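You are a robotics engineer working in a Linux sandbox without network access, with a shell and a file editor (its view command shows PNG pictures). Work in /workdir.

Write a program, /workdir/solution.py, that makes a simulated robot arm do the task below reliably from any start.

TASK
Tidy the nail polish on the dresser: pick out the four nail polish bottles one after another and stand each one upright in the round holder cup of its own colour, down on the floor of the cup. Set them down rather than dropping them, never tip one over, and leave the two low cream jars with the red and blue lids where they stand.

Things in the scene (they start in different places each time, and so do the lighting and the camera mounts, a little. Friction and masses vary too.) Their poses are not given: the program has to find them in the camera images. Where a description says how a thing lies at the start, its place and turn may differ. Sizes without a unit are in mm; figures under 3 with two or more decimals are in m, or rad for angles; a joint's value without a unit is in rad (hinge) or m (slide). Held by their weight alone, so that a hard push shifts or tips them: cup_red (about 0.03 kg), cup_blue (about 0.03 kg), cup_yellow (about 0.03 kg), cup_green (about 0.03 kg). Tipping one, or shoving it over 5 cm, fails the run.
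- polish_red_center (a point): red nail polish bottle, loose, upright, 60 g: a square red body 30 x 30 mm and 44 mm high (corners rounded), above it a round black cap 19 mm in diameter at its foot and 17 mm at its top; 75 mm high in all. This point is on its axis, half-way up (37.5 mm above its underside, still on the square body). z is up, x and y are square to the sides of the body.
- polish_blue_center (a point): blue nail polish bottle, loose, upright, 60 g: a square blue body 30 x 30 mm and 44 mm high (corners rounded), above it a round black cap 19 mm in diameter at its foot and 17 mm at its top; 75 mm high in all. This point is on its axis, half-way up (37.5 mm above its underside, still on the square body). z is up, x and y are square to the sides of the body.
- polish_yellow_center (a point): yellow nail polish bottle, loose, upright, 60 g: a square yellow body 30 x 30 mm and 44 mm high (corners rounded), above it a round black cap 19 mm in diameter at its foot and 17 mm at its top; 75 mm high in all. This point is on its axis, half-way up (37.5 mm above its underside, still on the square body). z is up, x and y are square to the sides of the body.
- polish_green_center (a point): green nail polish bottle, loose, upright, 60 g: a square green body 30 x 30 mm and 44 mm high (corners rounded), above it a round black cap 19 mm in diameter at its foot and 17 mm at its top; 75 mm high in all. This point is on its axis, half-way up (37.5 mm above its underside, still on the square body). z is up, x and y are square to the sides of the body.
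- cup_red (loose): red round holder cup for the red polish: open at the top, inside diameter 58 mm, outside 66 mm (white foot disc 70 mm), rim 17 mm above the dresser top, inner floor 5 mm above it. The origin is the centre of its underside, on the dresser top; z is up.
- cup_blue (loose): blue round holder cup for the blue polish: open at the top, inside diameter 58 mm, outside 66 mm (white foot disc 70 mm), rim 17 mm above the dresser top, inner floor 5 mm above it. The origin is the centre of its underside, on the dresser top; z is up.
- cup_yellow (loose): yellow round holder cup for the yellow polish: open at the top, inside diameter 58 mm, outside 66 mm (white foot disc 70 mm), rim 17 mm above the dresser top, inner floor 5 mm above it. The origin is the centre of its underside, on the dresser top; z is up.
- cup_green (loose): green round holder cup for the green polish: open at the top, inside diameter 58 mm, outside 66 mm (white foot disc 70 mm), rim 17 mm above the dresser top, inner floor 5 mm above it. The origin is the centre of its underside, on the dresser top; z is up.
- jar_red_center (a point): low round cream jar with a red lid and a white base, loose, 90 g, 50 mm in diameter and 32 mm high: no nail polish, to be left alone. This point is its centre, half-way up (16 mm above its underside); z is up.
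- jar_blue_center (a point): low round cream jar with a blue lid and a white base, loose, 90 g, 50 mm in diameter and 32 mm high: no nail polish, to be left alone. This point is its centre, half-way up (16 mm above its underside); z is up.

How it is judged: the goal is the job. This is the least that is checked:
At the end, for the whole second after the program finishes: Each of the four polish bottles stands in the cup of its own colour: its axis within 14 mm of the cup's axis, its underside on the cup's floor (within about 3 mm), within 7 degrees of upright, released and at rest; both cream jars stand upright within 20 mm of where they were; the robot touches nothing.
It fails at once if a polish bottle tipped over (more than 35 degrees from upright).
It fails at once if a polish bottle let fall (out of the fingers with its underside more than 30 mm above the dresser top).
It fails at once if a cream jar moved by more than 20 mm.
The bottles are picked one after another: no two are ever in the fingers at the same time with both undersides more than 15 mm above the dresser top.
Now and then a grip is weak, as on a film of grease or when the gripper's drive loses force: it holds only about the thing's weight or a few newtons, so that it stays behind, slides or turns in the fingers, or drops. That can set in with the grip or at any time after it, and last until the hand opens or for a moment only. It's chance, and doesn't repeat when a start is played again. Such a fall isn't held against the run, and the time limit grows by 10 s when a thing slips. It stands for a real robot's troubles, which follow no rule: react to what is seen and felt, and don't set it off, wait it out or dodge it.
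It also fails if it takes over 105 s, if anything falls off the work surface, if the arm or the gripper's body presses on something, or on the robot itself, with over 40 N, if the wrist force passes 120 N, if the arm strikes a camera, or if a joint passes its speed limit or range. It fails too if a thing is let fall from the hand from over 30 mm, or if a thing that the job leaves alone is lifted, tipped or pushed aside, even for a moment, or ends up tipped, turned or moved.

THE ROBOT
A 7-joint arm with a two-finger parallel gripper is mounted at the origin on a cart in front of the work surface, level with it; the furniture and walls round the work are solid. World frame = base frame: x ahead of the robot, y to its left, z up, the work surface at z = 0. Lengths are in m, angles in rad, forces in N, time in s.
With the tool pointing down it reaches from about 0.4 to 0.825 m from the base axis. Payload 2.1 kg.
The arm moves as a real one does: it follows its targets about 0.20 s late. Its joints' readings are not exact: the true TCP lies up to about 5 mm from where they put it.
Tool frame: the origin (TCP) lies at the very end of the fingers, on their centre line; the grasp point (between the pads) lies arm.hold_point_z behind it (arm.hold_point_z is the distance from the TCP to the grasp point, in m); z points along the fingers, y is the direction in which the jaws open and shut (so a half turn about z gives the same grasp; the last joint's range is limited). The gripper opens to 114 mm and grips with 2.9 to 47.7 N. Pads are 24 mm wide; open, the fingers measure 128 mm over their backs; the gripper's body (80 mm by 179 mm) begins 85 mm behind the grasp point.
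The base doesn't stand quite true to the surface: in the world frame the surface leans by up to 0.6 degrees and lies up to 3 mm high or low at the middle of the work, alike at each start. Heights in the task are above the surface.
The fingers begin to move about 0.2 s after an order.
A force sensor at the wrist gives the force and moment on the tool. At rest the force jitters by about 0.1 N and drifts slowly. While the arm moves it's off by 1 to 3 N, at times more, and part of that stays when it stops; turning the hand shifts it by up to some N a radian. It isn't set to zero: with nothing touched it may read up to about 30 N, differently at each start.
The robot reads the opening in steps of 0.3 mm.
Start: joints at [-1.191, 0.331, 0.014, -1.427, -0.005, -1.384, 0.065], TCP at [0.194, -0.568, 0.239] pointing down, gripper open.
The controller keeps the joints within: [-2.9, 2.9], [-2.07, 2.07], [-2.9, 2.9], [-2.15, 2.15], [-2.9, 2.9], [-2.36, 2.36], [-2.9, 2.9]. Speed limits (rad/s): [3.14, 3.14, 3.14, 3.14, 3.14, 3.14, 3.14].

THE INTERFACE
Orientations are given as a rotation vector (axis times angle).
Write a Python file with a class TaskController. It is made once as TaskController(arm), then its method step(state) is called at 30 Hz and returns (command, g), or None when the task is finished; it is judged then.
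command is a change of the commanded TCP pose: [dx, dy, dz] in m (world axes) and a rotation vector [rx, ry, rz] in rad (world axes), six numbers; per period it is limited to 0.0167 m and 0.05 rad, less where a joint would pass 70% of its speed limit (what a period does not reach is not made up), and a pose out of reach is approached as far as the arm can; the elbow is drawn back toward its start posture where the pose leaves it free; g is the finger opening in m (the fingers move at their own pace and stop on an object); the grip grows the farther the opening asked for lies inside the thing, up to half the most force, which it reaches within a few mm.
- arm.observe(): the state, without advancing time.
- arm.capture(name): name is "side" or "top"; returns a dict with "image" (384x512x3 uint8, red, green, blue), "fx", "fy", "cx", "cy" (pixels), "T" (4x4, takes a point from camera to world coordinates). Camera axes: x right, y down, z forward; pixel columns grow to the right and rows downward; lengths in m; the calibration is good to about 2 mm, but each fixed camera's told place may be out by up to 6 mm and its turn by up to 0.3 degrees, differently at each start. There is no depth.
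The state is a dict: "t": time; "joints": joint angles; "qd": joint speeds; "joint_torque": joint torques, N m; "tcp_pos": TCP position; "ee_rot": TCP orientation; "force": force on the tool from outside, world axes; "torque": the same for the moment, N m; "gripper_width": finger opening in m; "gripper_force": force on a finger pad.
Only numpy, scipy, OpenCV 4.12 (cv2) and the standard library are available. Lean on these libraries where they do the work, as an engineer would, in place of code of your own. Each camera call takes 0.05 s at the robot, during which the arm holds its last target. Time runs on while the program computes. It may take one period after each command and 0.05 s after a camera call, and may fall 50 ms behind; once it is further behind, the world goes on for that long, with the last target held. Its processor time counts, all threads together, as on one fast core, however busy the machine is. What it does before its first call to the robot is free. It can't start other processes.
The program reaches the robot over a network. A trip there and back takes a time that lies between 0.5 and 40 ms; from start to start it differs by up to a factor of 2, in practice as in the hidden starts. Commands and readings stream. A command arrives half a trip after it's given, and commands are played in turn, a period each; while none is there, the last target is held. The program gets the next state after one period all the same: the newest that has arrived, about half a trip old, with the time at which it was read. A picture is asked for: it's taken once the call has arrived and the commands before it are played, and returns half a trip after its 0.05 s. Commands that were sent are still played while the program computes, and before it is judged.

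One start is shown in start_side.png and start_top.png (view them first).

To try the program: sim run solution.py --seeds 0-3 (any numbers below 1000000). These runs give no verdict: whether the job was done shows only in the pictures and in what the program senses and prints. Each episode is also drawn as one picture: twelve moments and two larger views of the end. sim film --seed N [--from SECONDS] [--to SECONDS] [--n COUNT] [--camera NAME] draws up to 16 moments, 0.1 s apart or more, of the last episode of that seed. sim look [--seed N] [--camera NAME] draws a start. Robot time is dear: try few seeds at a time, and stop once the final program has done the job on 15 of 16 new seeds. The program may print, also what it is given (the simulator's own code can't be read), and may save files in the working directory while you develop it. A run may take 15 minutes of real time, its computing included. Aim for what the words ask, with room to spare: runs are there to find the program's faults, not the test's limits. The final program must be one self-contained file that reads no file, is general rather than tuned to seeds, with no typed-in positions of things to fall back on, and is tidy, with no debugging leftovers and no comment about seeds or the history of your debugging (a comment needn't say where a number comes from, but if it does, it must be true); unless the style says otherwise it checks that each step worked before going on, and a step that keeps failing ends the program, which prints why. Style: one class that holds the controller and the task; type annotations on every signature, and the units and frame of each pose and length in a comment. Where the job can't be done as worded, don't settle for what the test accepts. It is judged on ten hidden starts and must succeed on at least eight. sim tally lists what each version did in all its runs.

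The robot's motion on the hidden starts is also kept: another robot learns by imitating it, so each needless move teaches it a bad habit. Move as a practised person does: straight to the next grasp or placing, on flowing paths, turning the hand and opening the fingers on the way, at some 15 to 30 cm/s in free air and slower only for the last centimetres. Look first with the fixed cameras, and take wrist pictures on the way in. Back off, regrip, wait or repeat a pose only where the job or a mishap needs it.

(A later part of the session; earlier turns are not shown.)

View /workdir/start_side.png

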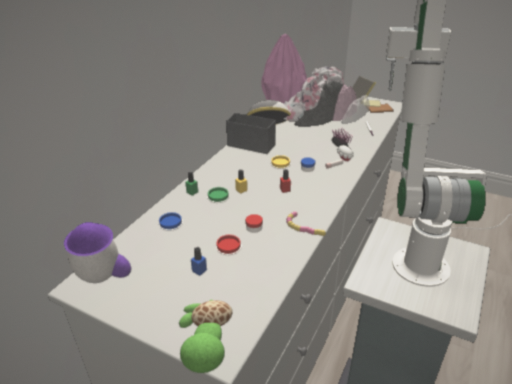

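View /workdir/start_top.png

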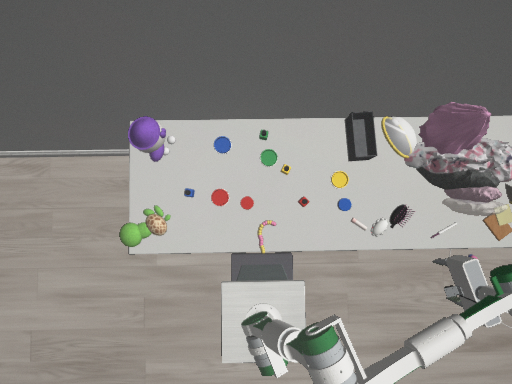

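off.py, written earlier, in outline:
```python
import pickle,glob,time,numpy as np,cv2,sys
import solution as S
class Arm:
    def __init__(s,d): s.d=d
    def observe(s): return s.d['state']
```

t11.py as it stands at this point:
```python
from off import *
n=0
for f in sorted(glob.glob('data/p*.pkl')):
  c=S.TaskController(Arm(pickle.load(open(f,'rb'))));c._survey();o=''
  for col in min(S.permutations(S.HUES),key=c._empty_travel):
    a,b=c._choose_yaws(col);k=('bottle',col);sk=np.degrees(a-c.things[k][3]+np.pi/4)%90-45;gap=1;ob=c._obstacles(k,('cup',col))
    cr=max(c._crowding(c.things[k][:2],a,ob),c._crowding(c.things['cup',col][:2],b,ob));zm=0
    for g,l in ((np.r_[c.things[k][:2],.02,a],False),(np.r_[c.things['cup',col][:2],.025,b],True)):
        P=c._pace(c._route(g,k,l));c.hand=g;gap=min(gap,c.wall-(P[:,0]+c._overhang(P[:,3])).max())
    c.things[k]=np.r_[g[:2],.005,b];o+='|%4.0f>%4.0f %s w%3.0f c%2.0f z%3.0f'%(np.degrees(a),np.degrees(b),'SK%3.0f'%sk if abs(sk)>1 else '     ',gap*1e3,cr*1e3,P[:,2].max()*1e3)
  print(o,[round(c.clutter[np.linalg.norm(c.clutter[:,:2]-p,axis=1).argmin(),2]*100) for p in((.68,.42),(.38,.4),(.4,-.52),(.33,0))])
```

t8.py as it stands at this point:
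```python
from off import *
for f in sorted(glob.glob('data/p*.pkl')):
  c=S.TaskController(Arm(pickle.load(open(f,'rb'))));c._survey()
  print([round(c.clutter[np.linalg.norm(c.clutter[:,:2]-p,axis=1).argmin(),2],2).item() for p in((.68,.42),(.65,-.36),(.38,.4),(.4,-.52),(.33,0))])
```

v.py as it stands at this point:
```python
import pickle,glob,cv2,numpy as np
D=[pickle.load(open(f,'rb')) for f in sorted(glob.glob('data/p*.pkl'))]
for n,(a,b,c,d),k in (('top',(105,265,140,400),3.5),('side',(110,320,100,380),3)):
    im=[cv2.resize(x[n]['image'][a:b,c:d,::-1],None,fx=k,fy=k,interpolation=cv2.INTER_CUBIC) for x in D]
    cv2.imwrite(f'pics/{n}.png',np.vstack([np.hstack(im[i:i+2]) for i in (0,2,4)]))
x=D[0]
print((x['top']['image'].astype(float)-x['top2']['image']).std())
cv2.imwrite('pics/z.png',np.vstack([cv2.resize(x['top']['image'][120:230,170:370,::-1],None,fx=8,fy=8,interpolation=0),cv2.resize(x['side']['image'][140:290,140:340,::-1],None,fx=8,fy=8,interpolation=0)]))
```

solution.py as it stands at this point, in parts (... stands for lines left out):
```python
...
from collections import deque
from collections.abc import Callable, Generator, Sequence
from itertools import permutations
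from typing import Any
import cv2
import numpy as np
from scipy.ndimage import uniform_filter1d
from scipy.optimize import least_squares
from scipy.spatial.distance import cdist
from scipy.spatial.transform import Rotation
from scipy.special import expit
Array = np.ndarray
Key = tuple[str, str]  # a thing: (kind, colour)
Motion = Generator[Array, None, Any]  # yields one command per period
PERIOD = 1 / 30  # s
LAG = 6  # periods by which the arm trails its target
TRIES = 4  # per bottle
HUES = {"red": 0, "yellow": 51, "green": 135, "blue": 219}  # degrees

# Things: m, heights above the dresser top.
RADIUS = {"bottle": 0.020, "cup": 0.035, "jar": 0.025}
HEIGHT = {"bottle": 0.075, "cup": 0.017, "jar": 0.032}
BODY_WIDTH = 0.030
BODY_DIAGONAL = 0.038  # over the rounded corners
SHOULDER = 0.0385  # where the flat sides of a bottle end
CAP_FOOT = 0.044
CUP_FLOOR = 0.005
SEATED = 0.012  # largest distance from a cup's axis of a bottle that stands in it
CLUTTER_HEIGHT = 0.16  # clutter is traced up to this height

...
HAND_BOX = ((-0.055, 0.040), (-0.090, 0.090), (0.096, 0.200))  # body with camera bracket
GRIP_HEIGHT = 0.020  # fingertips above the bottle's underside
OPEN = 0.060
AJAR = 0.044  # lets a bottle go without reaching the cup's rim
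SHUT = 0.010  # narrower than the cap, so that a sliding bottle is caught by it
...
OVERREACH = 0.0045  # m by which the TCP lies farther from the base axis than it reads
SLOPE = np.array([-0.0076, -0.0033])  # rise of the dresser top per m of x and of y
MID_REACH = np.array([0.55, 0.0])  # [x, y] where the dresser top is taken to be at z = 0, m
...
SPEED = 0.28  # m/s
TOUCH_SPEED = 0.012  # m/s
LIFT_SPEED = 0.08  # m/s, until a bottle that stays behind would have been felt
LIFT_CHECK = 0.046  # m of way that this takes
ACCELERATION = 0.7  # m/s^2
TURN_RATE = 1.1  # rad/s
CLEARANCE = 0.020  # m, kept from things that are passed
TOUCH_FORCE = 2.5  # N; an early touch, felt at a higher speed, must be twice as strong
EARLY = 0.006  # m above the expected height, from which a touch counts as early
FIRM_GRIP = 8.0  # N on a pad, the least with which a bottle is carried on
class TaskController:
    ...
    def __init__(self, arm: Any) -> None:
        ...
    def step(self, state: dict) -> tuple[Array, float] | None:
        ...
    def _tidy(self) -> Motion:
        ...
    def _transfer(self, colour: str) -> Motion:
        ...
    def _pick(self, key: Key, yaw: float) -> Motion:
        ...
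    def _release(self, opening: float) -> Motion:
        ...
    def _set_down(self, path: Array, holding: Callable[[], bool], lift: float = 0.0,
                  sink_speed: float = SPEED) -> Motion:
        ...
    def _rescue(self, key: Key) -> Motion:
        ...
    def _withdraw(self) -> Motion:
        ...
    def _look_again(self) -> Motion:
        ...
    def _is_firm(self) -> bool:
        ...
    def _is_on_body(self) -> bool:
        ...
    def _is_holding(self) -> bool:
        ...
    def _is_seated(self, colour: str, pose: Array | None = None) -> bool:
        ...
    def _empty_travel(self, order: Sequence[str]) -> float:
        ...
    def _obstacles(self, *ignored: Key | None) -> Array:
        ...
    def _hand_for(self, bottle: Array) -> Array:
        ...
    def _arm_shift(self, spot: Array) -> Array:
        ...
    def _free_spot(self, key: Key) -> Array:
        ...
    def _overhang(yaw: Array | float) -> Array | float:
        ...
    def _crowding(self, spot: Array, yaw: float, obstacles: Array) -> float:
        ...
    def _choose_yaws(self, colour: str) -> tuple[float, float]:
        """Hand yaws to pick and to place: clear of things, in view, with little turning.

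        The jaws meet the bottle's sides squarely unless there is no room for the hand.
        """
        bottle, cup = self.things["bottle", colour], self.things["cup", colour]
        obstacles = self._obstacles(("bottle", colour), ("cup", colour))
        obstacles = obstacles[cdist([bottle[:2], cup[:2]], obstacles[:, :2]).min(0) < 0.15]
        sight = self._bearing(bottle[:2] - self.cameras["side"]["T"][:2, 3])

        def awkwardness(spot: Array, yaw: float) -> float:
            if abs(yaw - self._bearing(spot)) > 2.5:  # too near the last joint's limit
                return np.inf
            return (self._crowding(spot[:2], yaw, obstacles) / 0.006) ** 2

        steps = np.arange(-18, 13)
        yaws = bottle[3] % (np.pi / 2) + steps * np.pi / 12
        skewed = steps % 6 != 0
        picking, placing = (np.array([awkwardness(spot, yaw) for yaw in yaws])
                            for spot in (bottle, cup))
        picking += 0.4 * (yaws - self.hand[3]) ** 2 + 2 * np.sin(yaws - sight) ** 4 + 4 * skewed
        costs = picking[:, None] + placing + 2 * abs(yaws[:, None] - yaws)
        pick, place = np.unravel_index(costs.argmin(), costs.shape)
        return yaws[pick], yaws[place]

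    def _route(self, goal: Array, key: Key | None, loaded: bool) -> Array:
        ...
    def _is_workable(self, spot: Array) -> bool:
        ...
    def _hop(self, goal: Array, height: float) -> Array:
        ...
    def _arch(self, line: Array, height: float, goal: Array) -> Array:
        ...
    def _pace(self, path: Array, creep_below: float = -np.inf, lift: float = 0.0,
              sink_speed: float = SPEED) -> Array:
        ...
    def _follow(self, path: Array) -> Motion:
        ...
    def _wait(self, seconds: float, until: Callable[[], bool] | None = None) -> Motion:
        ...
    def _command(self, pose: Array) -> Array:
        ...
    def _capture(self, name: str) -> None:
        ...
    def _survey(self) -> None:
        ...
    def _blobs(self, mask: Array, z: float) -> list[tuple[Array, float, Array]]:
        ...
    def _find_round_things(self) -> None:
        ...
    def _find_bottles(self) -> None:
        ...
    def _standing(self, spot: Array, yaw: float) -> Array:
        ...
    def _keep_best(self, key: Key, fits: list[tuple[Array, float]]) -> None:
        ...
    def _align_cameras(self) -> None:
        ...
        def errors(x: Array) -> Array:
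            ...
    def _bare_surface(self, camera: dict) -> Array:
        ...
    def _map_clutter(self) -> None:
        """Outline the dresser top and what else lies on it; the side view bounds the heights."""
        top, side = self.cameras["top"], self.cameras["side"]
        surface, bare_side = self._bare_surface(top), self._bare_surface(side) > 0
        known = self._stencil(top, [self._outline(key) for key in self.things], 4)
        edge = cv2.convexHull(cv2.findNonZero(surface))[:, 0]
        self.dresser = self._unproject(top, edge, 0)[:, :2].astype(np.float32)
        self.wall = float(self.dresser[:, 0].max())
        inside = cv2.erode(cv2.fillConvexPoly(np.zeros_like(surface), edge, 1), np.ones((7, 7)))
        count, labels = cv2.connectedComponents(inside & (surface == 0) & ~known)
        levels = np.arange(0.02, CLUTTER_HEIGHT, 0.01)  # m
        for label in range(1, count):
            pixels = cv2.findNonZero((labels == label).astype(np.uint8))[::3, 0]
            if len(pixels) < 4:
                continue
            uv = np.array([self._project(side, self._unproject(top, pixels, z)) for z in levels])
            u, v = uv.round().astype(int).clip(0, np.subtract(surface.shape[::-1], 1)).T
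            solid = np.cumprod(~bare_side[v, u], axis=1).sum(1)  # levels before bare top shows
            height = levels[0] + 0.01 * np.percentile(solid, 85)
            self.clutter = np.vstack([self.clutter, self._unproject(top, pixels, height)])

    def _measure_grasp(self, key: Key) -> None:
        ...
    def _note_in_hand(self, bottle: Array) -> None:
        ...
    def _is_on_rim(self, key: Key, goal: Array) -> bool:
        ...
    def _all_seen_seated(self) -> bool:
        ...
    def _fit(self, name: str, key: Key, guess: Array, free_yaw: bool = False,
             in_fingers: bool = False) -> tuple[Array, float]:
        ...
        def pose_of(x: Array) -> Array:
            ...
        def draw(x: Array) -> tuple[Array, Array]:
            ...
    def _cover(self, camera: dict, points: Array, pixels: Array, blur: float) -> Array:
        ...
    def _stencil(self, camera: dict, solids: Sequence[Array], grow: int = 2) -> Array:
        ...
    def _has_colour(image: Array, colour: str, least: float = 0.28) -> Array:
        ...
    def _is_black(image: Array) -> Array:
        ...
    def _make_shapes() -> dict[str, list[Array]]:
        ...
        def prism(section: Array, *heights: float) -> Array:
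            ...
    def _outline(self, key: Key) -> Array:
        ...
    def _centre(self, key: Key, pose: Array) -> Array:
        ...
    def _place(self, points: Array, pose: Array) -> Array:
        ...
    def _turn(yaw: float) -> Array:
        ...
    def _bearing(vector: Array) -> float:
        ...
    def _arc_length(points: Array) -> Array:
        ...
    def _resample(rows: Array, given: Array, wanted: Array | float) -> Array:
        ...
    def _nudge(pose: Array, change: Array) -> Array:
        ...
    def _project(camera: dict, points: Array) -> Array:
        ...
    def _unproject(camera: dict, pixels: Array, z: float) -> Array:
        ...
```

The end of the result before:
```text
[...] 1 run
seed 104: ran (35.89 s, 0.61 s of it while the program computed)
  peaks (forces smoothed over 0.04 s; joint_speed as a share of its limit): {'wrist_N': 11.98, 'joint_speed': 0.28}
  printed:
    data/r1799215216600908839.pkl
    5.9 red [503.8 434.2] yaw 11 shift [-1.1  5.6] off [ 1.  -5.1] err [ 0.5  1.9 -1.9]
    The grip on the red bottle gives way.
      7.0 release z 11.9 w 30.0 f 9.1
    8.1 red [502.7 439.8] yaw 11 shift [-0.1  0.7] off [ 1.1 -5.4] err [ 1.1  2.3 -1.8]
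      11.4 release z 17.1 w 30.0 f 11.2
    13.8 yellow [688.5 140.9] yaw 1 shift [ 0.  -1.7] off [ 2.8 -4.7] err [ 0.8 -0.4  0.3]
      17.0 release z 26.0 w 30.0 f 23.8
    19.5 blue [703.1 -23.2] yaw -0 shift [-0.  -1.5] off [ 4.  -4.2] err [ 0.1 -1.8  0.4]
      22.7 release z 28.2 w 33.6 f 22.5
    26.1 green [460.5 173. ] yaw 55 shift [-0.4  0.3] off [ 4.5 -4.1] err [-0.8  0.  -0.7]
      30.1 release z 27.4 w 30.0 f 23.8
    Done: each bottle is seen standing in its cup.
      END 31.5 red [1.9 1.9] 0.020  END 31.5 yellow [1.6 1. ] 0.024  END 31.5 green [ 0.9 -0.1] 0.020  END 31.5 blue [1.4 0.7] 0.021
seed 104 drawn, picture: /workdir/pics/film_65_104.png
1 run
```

```bash
cd /workdir; sed -i 's/percentile(solid, 85)/percentile(solid, 75)/; s/BODY_DIAGONAL = 0.038/BODY_DIAGONAL = 0.041/' solution.py
cat > t12.py <<'E'
from off import *
I=[];nsk=0
for f in sorted(glob.glob('data/p*.pkl')):
  d=pickle.load(open(f,'rb'));c=S.TaskController(Arm(d));c._survey();top=c.cameras['top']
  for col in min(S.permutations(S.HUES),key=c._empty_travel):
    a,b=c._choose_yaws(col);k=('bottle',col);sk=np.degrees(a-c.things[k][3]+np.pi/4)%90-45;ob=c._obstacles(k,('cup',col));nsk+=abs(sk)>1
    for n,p,y in (('pick',c.things[k],a),('place',c.things['cup',col],b)):
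      cr=c._crowding(p[:2],y,ob)
      if cr>.013 or n=='pick' and abs(sk)>1:
        o=ob[np.linalg.norm(ob[:,:2]-p[:2],axis=1)<.16];w=max(o,key=lambda r:c._crowding(p[:2],y,r[None]))
        print(len(I),n,p[:2]*1e3,'yaw %.0f sk %.0f c %.0f'%(np.degrees(y),sk,cr*1e3),w*1e3)
        u,v=c._project(top,p[None,:3])[0].astype(int);im=cv2.resize(d['top']['image'][v-45:v+45,u-45:u+45,::-1],None,fx=3,fy=3)
        P=c._place(np.array([(-.055,-.09,0),(.04,-.09,0),(.04,.09,0),(-.055,.09,0)]),np.r_[p[:2],.12,y]);cv2.polylines(im,[((c._project(top,P)-[u-45,v-45]+.5)*3).astype(np.int32)],True,(0,0,255));cv2.putText(im,str(len(I)),(3,20),0,.7,(255,0,255),2);I.append(im)
    c.hand=np.r_[p[:2],.025,b];c.things[k]=np.r_[p[:2],.005,b]
print(nsk);I+=[0*I[0]]*(-len(I)%7);cv2.imwrite('pics/z.png',np.vstack([np.hstack(I[i:i+7]) for i in range(0,len(I),7)]))
E
OMP_NUM_THREADS=1 python3 t12.py
```

View /workdir/pics/z.png

```text
0 pick [547.9 360.7] yaw -15 sk 0 c 17 [597.2 364.9   3.  170. ]
1 place [ 643.8 -242.4] yaw -90 sk 0 c 21 [ 695.1 -284.5    3.   170. ]
2 pick [ 511.4 -297.5] yaw -16 sk 30 c 0 [ 587.2 -227.8   35.    17. ]
3 place [432.5 325.2] yaw -60 sk 0 c 27 [395.2 327.4   3.  140. ]
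4 place [ 445.1 -417. ] yaw -151 sk 0 c 20 [ 436.3 -490.4    3.   120. ]
5 pick [632.6 220.3] yaw -100 sk -45 c 4 [662.5 290.5   3.  170. ]
6 place [ 437.9 -392.1] yaw -143 sk 0 c 14 [ 384.3 -401.3    3.   120. ]
7 pick [ 612.3 -233. ] yaw -87 sk 15 c 5 [ 707.1 -287.     3.   170. ]
8 pick [602.8 241.1] yaw 67 sk -30 c 0 [496.6 284.1  35.   17. ]
9 place [ 533.4 -291.9] yaw -10 sk 0 c 16 [ 580.5 -292.7    3.   170. ]
10 pick [ 434.7 -412.4] yaw -45 sk 0 c 23 [ 425.8 -472.6    3.   120. ]
11 pick [704.2  50.5] yaw 4 sk 30 c 0 [672.1 -79.8  35.   17. ]
12 pick [ 615.9 -276.8] yaw -105 sk 0 c 36 [ 650.6 -287.8    3.   170. ]
13 pick [689.1 197.3] yaw 12 sk 30 c 14 [667.7 294.3   3.  170. ]
14 place [ 466.1 -445.1] yaw -155 sk 0 c 14 [ 563.1 -505.4    3.   170. ]
15 pick [ 629.9 -279.9] yaw -50 sk 0 c 36 [ 631.7 -292.4    3.   170. ]
16 pick [695.2 145.6] yaw -4 sk -45 c 0 [680.  301.1   3.  170. ]
17 place [ 539.4 -415. ] yaw -37 sk 0 c 23 [ 622.7 -366.1    3.   170. ]
18 place [675.7 252.3] yaw -33 sk 0 c 24 [675.6 296.6   3.  170. ]
19 place [551.3 355.1] yaw 5 sk 0 c 19 [594.4 362.7   3.  170. ]
Traceback (most recent call last):
  File "/workdir/t12.py", line 10, in <module>
    o=ob[np.linalg.norm(ob[:,:2]-p[:2],axis=1)<.16];w=max(o,key=lambda r:c._crowding(p[:2],y,r[None]))
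                                                      ~~~^^^^^^^^^^^^^^^^^^^^^^^^^^^^^^^^^^^^^^^^^^^^^
ValueError: max() iterable argument is empty
```

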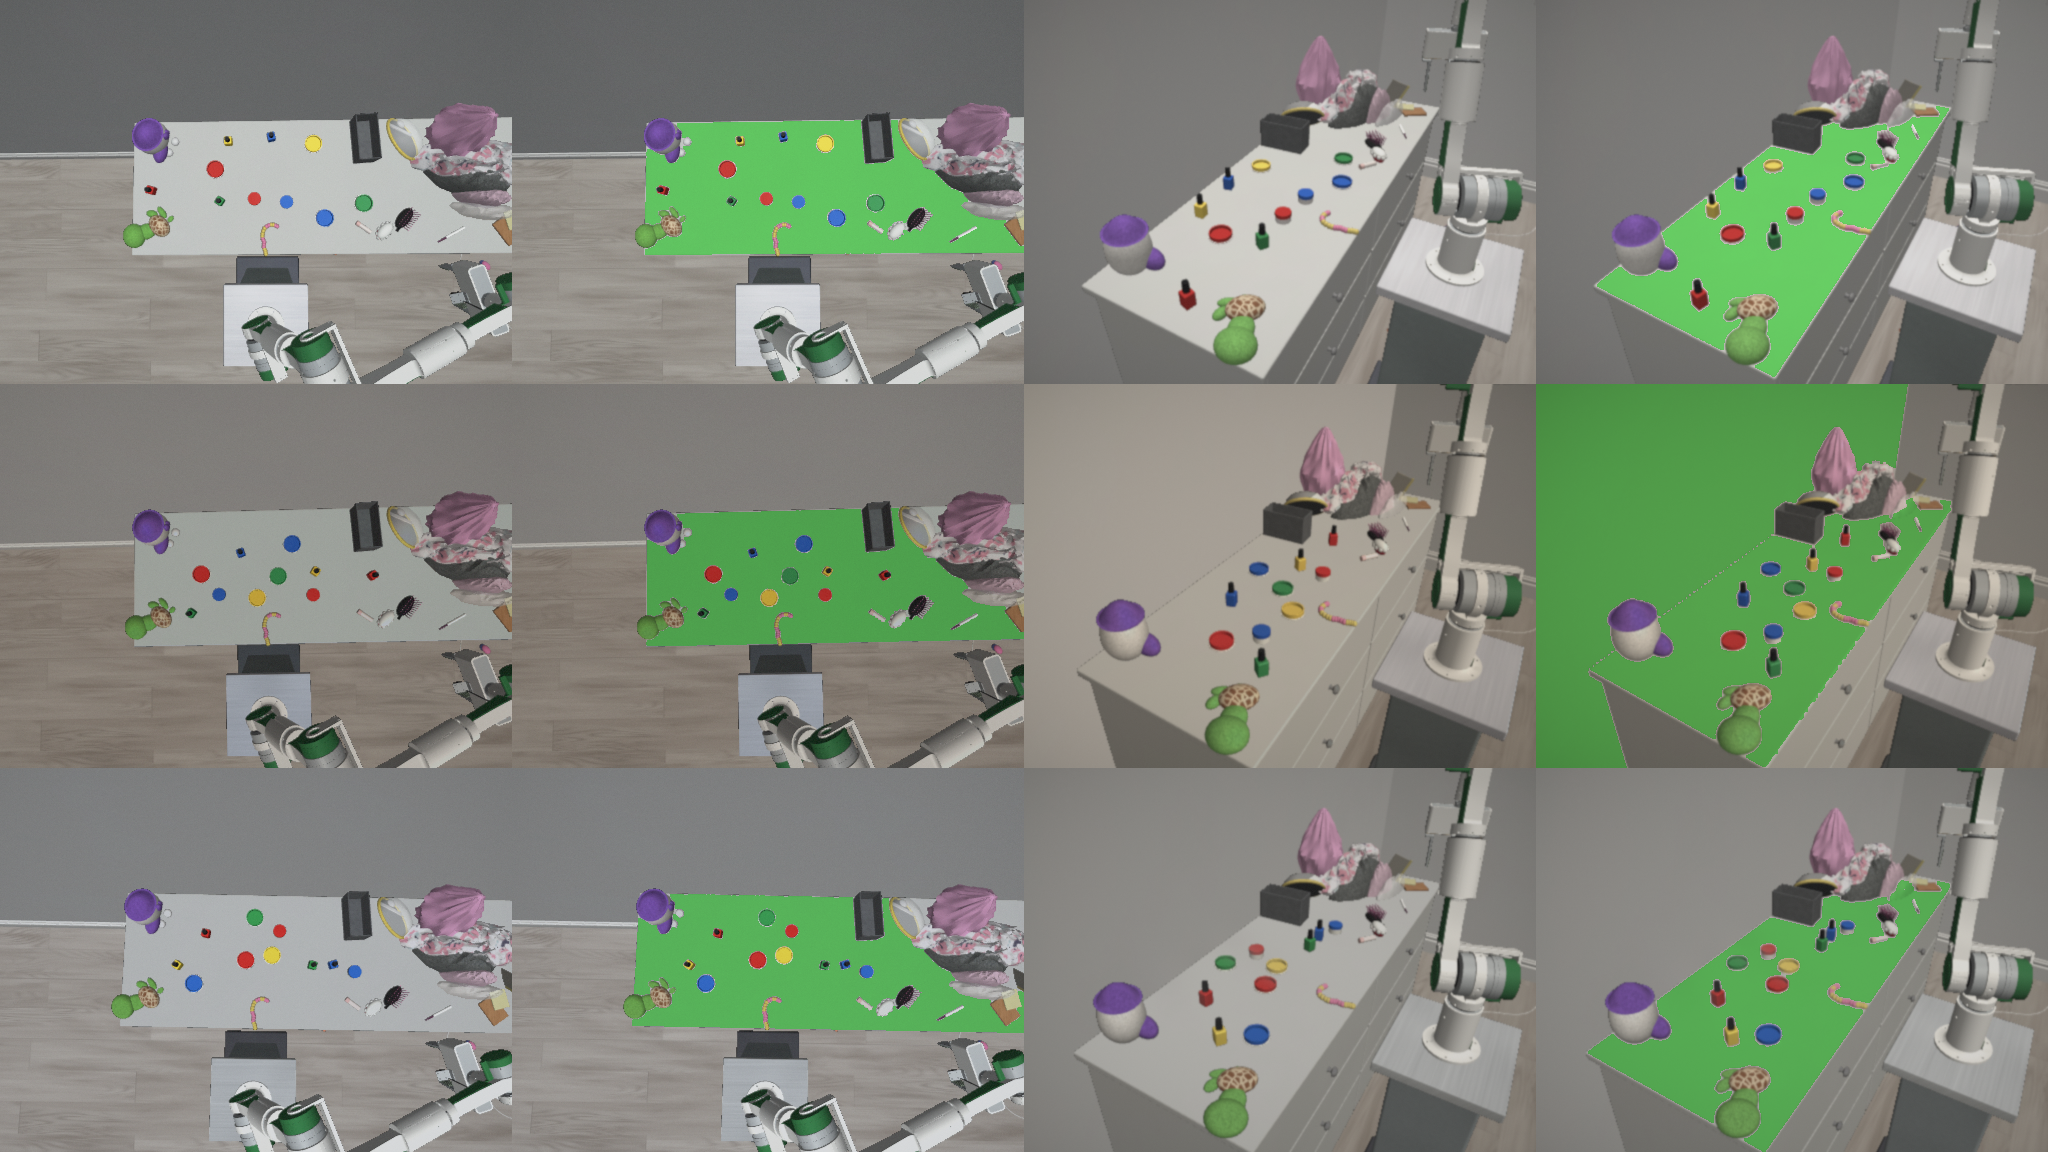

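```bash
cd /workdir; cat > e8.py <<'E'
exec(open('ed.py').read())
R('''            self.clutter = np.vstack([self.clutter, self._unproject(top, pixels, height)])''','''            footprint = self._unproject(top, pixels, levels[0])[:, :2]
            self.clutter = np.vstack([self.clutter, np.insert(footprint, 2, height, axis=1)])''')
R("+ 4 * skewed","+ 6 * skewed")
W()
E
python3 e8.py; sed -i 's/<.16\]/<.4]/' t12.py; OMP_NUM_THREADS=1 python3 t12.py; OMP_NUM_THREADS=1 python3 t11.py | grep -o 'w *-\?[0-9]* c' | tr -d 'wc' | sort -n | head -4; awk 'length>100' solution.py
```

View /workdir/pics/z.png

```text
0 place [432.5 325.2] yaw 120 sk 0 c 14 [391.7 358.5   3.  140. ]
1 pick [704.2  50.5] yaw 4 sk 30 c 0 [672.1 -79.8  35.   17. ]
2 pick [ 615.9 -276.8] yaw -75 sk 30 c 15 [ 609.1 -328.1    3.   170. ]
3 pick [ 629.9 -279.9] yaw -80 sk -30 c 16 [ 604.8 -332.4    3.   170. ]
4 pick [695.2 145.6] yaw -4 sk -45 c 0 [422.  172.5  25.   32. ]
5 pick [703.1 -23.2] yaw -0 sk -15 c 0 [582.4 191.7  35.   17. ]
5
 11 
 11 
 13 
 16
```

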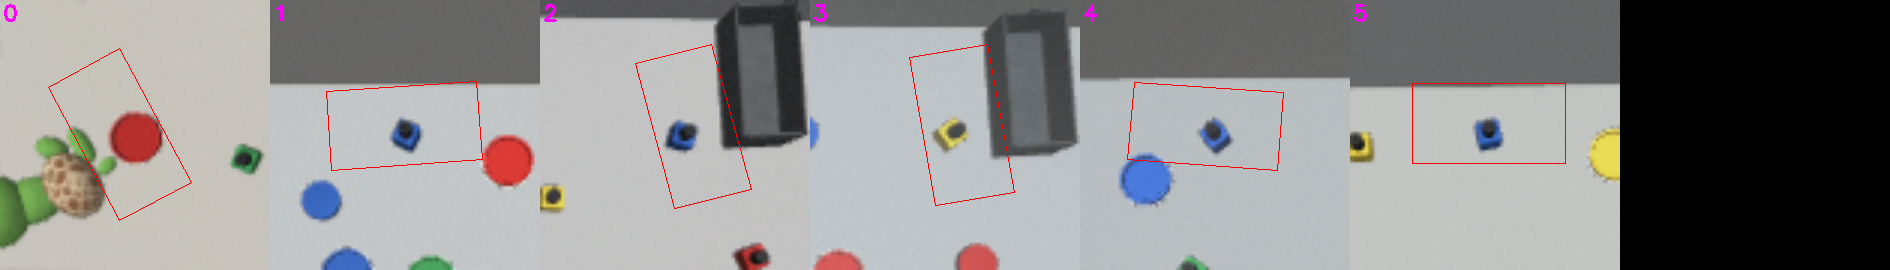

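```bash
cd /workdir; sim run solution.py --seeds 200-203 | grep -v -e drawn -e printed; sim run solution.py --seeds 204-207 | grep -v -e drawn -e printed
```

```text
seed 200: ran (27.76 s, 0.55 s of it while the program computed)
  peaks (forces smoothed over 0.04 s; joint_speed as a share of its limit): {'wrist_N': 12.28, 'joint_speed': 0.35}
    Done: each bottle is seen standing in its cup.
seed 201: ran (26.06 s, 0.42 s of it while the program computed)
  peaks (forces smoothed over 0.04 s; joint_speed as a share of its limit): {'wrist_N': 12.56, 'joint_speed': 0.26}
    Done: each bottle is seen standing in its cup.
seed 202: ran (31.02 s, 0.49 s of it while the program computed)
  peaks (forces smoothed over 0.04 s; joint_speed as a share of its limit): {'wrist_N': 12.47, 'joint_speed': 0.45}
    The grip on the red bottle gives way.
    The grip on the yellow bottle gives way.
    Done: each bottle is seen standing in its cup.
seed 203: ran (29.65 s, 0.81 s of it while the program computed)
  peaks (forces smoothed over 0.04 s; joint_speed as a share of its limit): {'wrist_N': 12.93, 'joint_speed': 0.44}
    Done: each bottle is seen standing in its cup.
4 run
seed 204: ran (26.83 s, 0.71 s of it while the program computed)
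  peaks (forces smoothed over 0.04 s; joint_speed as a share of its limit): {'wrist_N': 10.65, 'joint_speed': 0.41}
    The grip on the blue bottle gives way.
    Done: each bottle is seen standing in its cup.
seed 205: ran (28.53 s, 0.6 s of it while the program computed)
  peaks (forces smoothed over 0.04 s; joint_speed as a share of its limit): {'wrist_N': 10.04, 'joint_speed': 0.43}
    Done: each bottle is seen standing in its cup.
seed 206: ran (27.67 s, 0.52 s of it while the program computed)
  peaks (forces smoothed over 0.04 s; joint_speed as a share of its limit): {'wrist_N': 11.13, 'joint_speed': 0.43}
    Done: each bottle is seen standing in its cup.
seed 207: ran (25.08 s, 0.68 s of it while the program computed)
  peaks (forces smoothed over 0.04 s; joint_speed as a share of its limit): {'wrist_N': 9.46, 'joint_speed': 0.42}
    Done: each bottle is seen standing in its cup.
4 run
```

```bash
cd /workdir; sim run solution.py --seeds 208-211 | grep -v -e drawn -e printed; sim run solution.py --seeds 212-215 | grep -v -e drawn -e printed; sim tally
python3 - <<'E'
import glob,cv2,numpy as np
I=[]
for s in range(200,216):
    im=cv2.imread(glob.glob(f'/workdir/pics/film_*_{s}.png')[0])[800:1040,730:1050]
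    im=cv2.resize(im,None,fx=1.55,fy=1.55,interpolation=2);cv2.putText(im,str(s),(5,25),0,.8,(0,255,255),2);I.append(im)
cv2.imwrite('/workdir/pics/final.png',np.vstack([np.hstack(I[i:i+4]) for i in range(0,16,4)]))
E
grep -n -i -E 'seed|debug|pickle|open\(' solution.py
```

View /workdir/pics/final.png

```text
seed 208: ran (28.73 s, 0.58 s of it while the program computed)
  peaks (forces smoothed over 0.04 s; joint_speed as a share of its limit): {'wrist_N': 10.09, 'joint_speed': 0.67}
    Done: each bottle is seen standing in its cup.
seed 209: ran (26.55 s, 0.64 s of it while the program computed)
  peaks (forces smoothed over 0.04 s; joint_speed as a share of its limit): {'wrist_N': 12.25, 'joint_speed': 0.31}
    Done: each bottle is seen standing in its cup.
seed 210: ran (31.17 s, 0.72 s of it while the program computed)
  peaks (forces smoothed over 0.04 s; joint_speed as a share of its limit): {'wrist_N': 10.09, 'joint_speed': 0.46}
    Done: each bottle is seen standing in its cup.
seed 211: ran (29.64 s, 0.6 s of it while the program computed)
  peaks (forces smoothed over 0.04 s; joint_speed as a share of its limit): {'wrist_N': 9.13, 'joint_speed': 0.43}
    Done: each bottle is seen standing in its cup.
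4 run
seed 212: ran (29.89 s, 0.59 s of it while the program computed)
  peaks (forces smoothed over 0.04 s; joint_speed as a share of its limit): {'wrist_N': 9.47, 'joint_speed': 0.4}
    Done: each bottle is seen standing in its cup.
seed 213: ran (30.22 s, 0.55 s of it while the program computed)
  peaks (forces smoothed over 0.04 s; joint_speed as a share of its limit): {'wrist_N': 10.86, 'joint_speed': 0.52}
    The grip on the green bottle gives way.
    The grip on the red bottle gives way.
    Done: each bottle is seen standing in its cup.
seed 214: ran (27.92 s, 0.45 s of it while the program computed)
  peaks (forces smoothed over 0.04 s; joint_speed as a share of its limit): {'wrist_N': 10.1, 'joint_speed': 0.3}
    Done: each bottle is seen standing in its cup.
seed 215: ran (27.14 s, 0.5 s of it while the program computed)
  peaks (forces smoothed over 0.04 s; joint_speed as a share of its limit): {'wrist_N': 7.26, 'joint_speed': 0.44}
    Done: each bottle is seen standing in its cup.
4 run
version 1, probe.py: 28 runs, on seeds 0-5,20-39,104,111; peak wrist force 0 N, highest fall 0 mm, largest shift of a thing to be left alone 0 mm
version 2, probe2.py: 1 runs, on seeds 3; peak wrist force 23 N, highest fall 0 mm, largest shift of a thing to be left alone 0 mm
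version 3, dbg.py: 4 runs, on seeds 0-3; peak wrist force 14 N, highest fall 0 mm, largest shift of a thing to be left alone 0 mm
version 4, dbg.py: 8 runs, on seeds 4-11; peak wrist force 13 N, highest fall 0 mm, largest shift of a thing to be left alone 0 mm
version 5, inj.py: 3 runs, on seeds 20-22; peak wrist force 30 N, highest fall 14 mm, largest shift of a thing to be left alone 0 mm
version 6, inj.py: 2 runs, on seeds 21-22; peak wrist force 12 N, highest fall 32 mm, largest shift of a thing to be left alone 0 mm
version 7, solution.py: 16 runs, on seeds 100-115; peak wrist force 43 N, highest fall 0 mm, largest shift of a thing to be left alone 0 mm
version 8, dbg.py: 1 runs, on seeds 106; peak wrist force 10 N, highest fall 0 mm, largest shift of a thing to be left alone 0 mm
version 9, inj.py: 1 runs, on seeds 6; peak wrist force 9 N, highest fall 0 mm, largest shift of a thing to be left alone 0 mm
version 10, dbg.py: 1 runs, on seeds 104; peak wrist force 12 N, highest fall 0 mm, largest shift of a thing to be left alone 0 mm
version 11, solution.py as it stands: 16 runs, on seeds 200-215; peak wrist force 13 N, highest fall 0 mm, largest shift of a thing to be left alone 0 mm
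```

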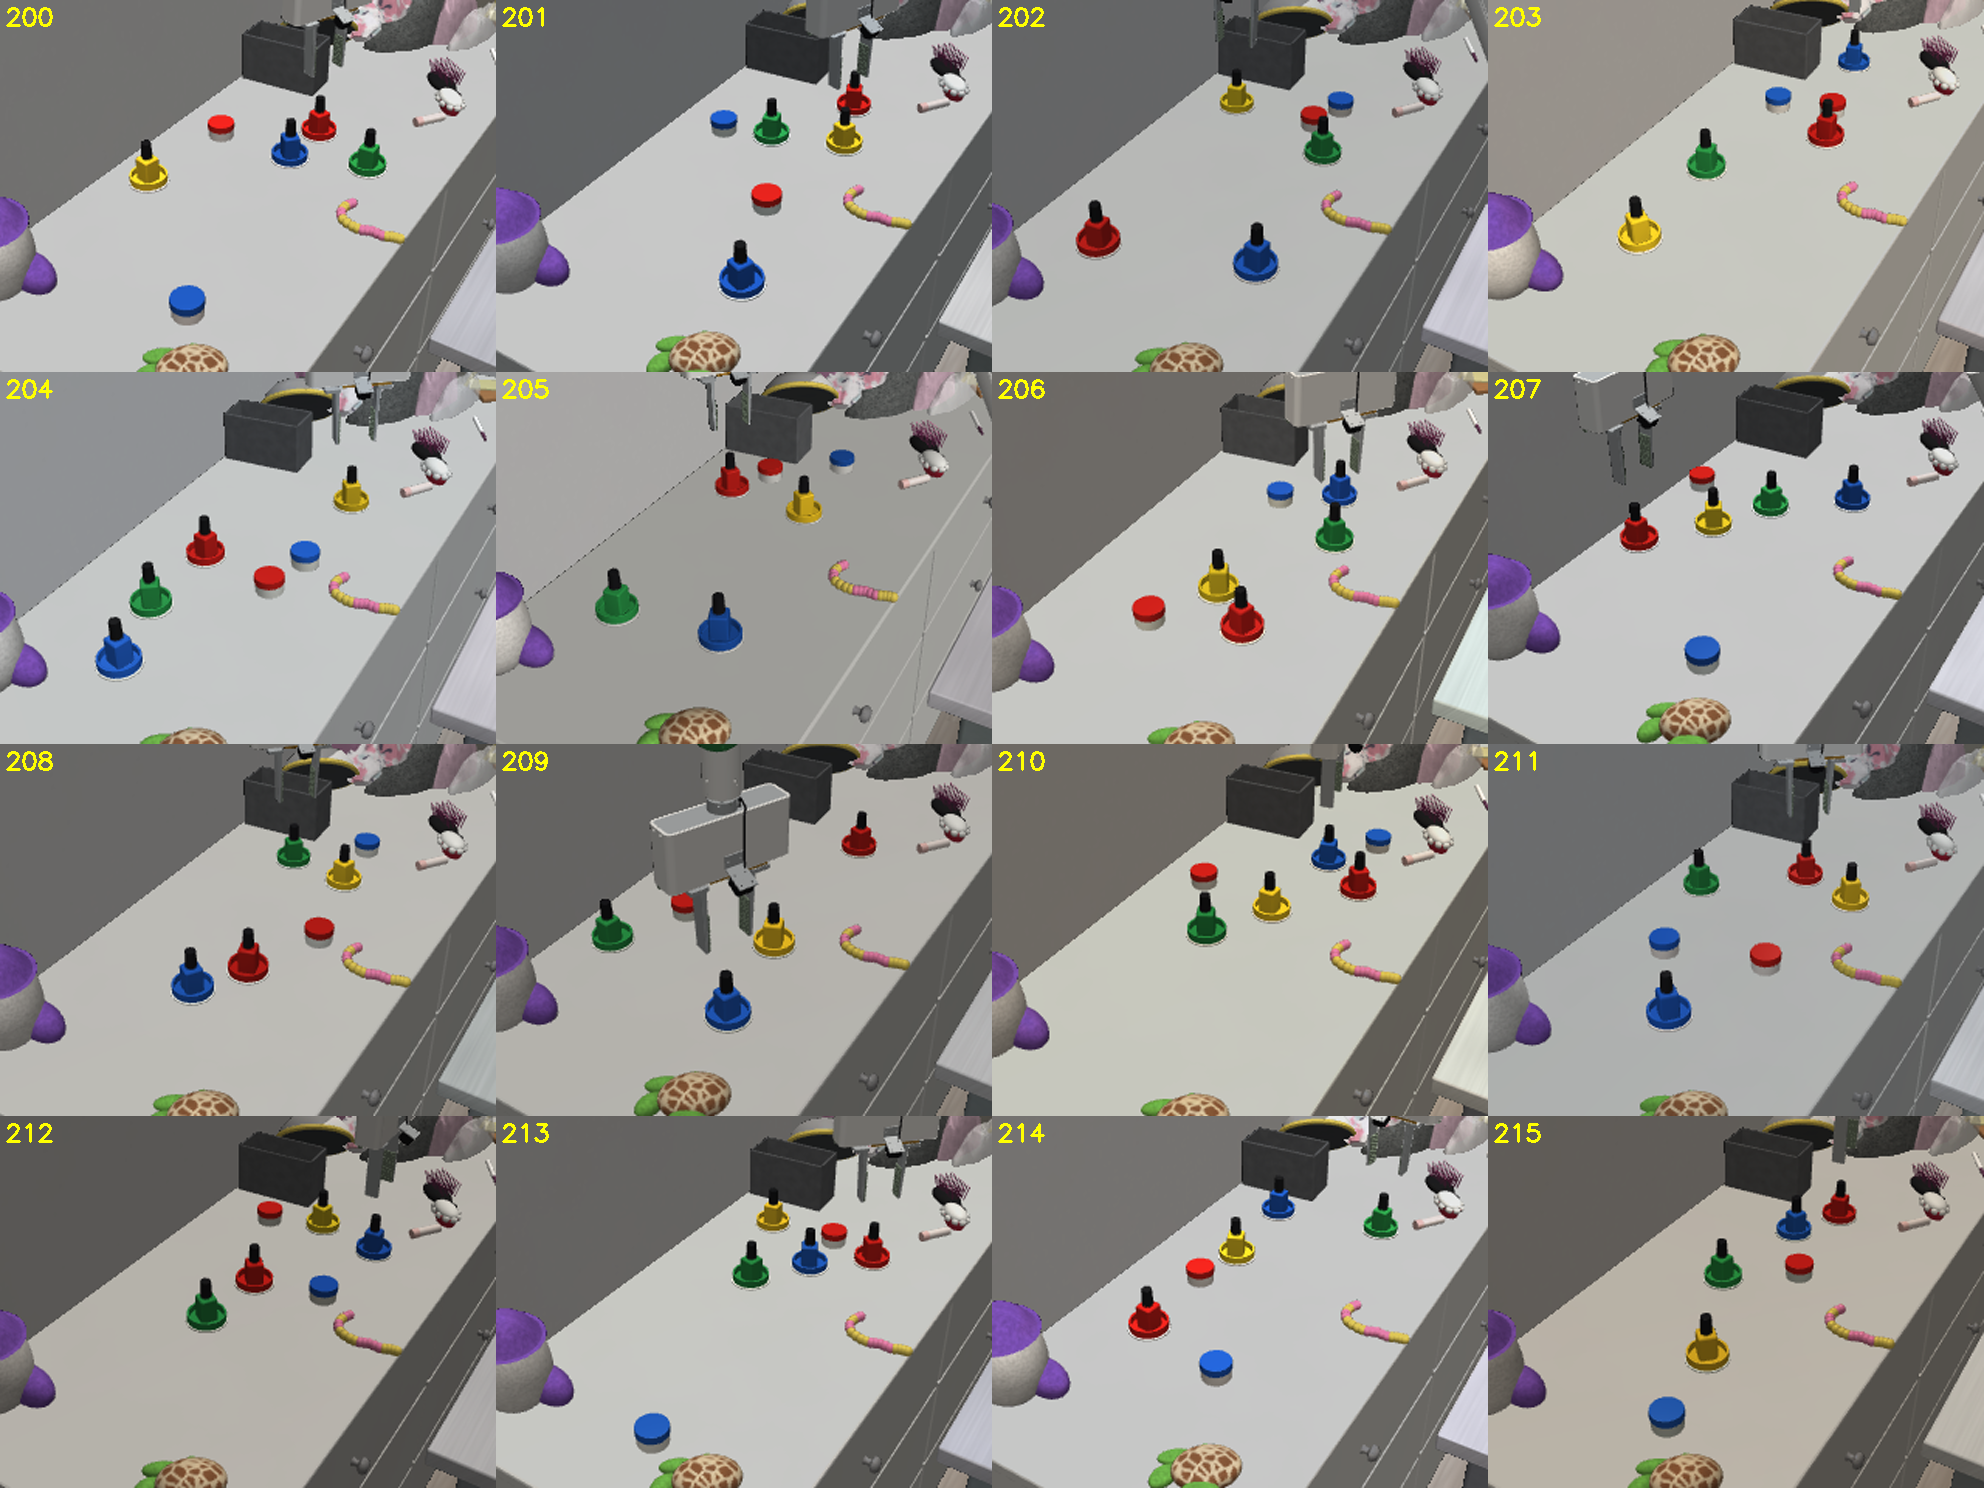

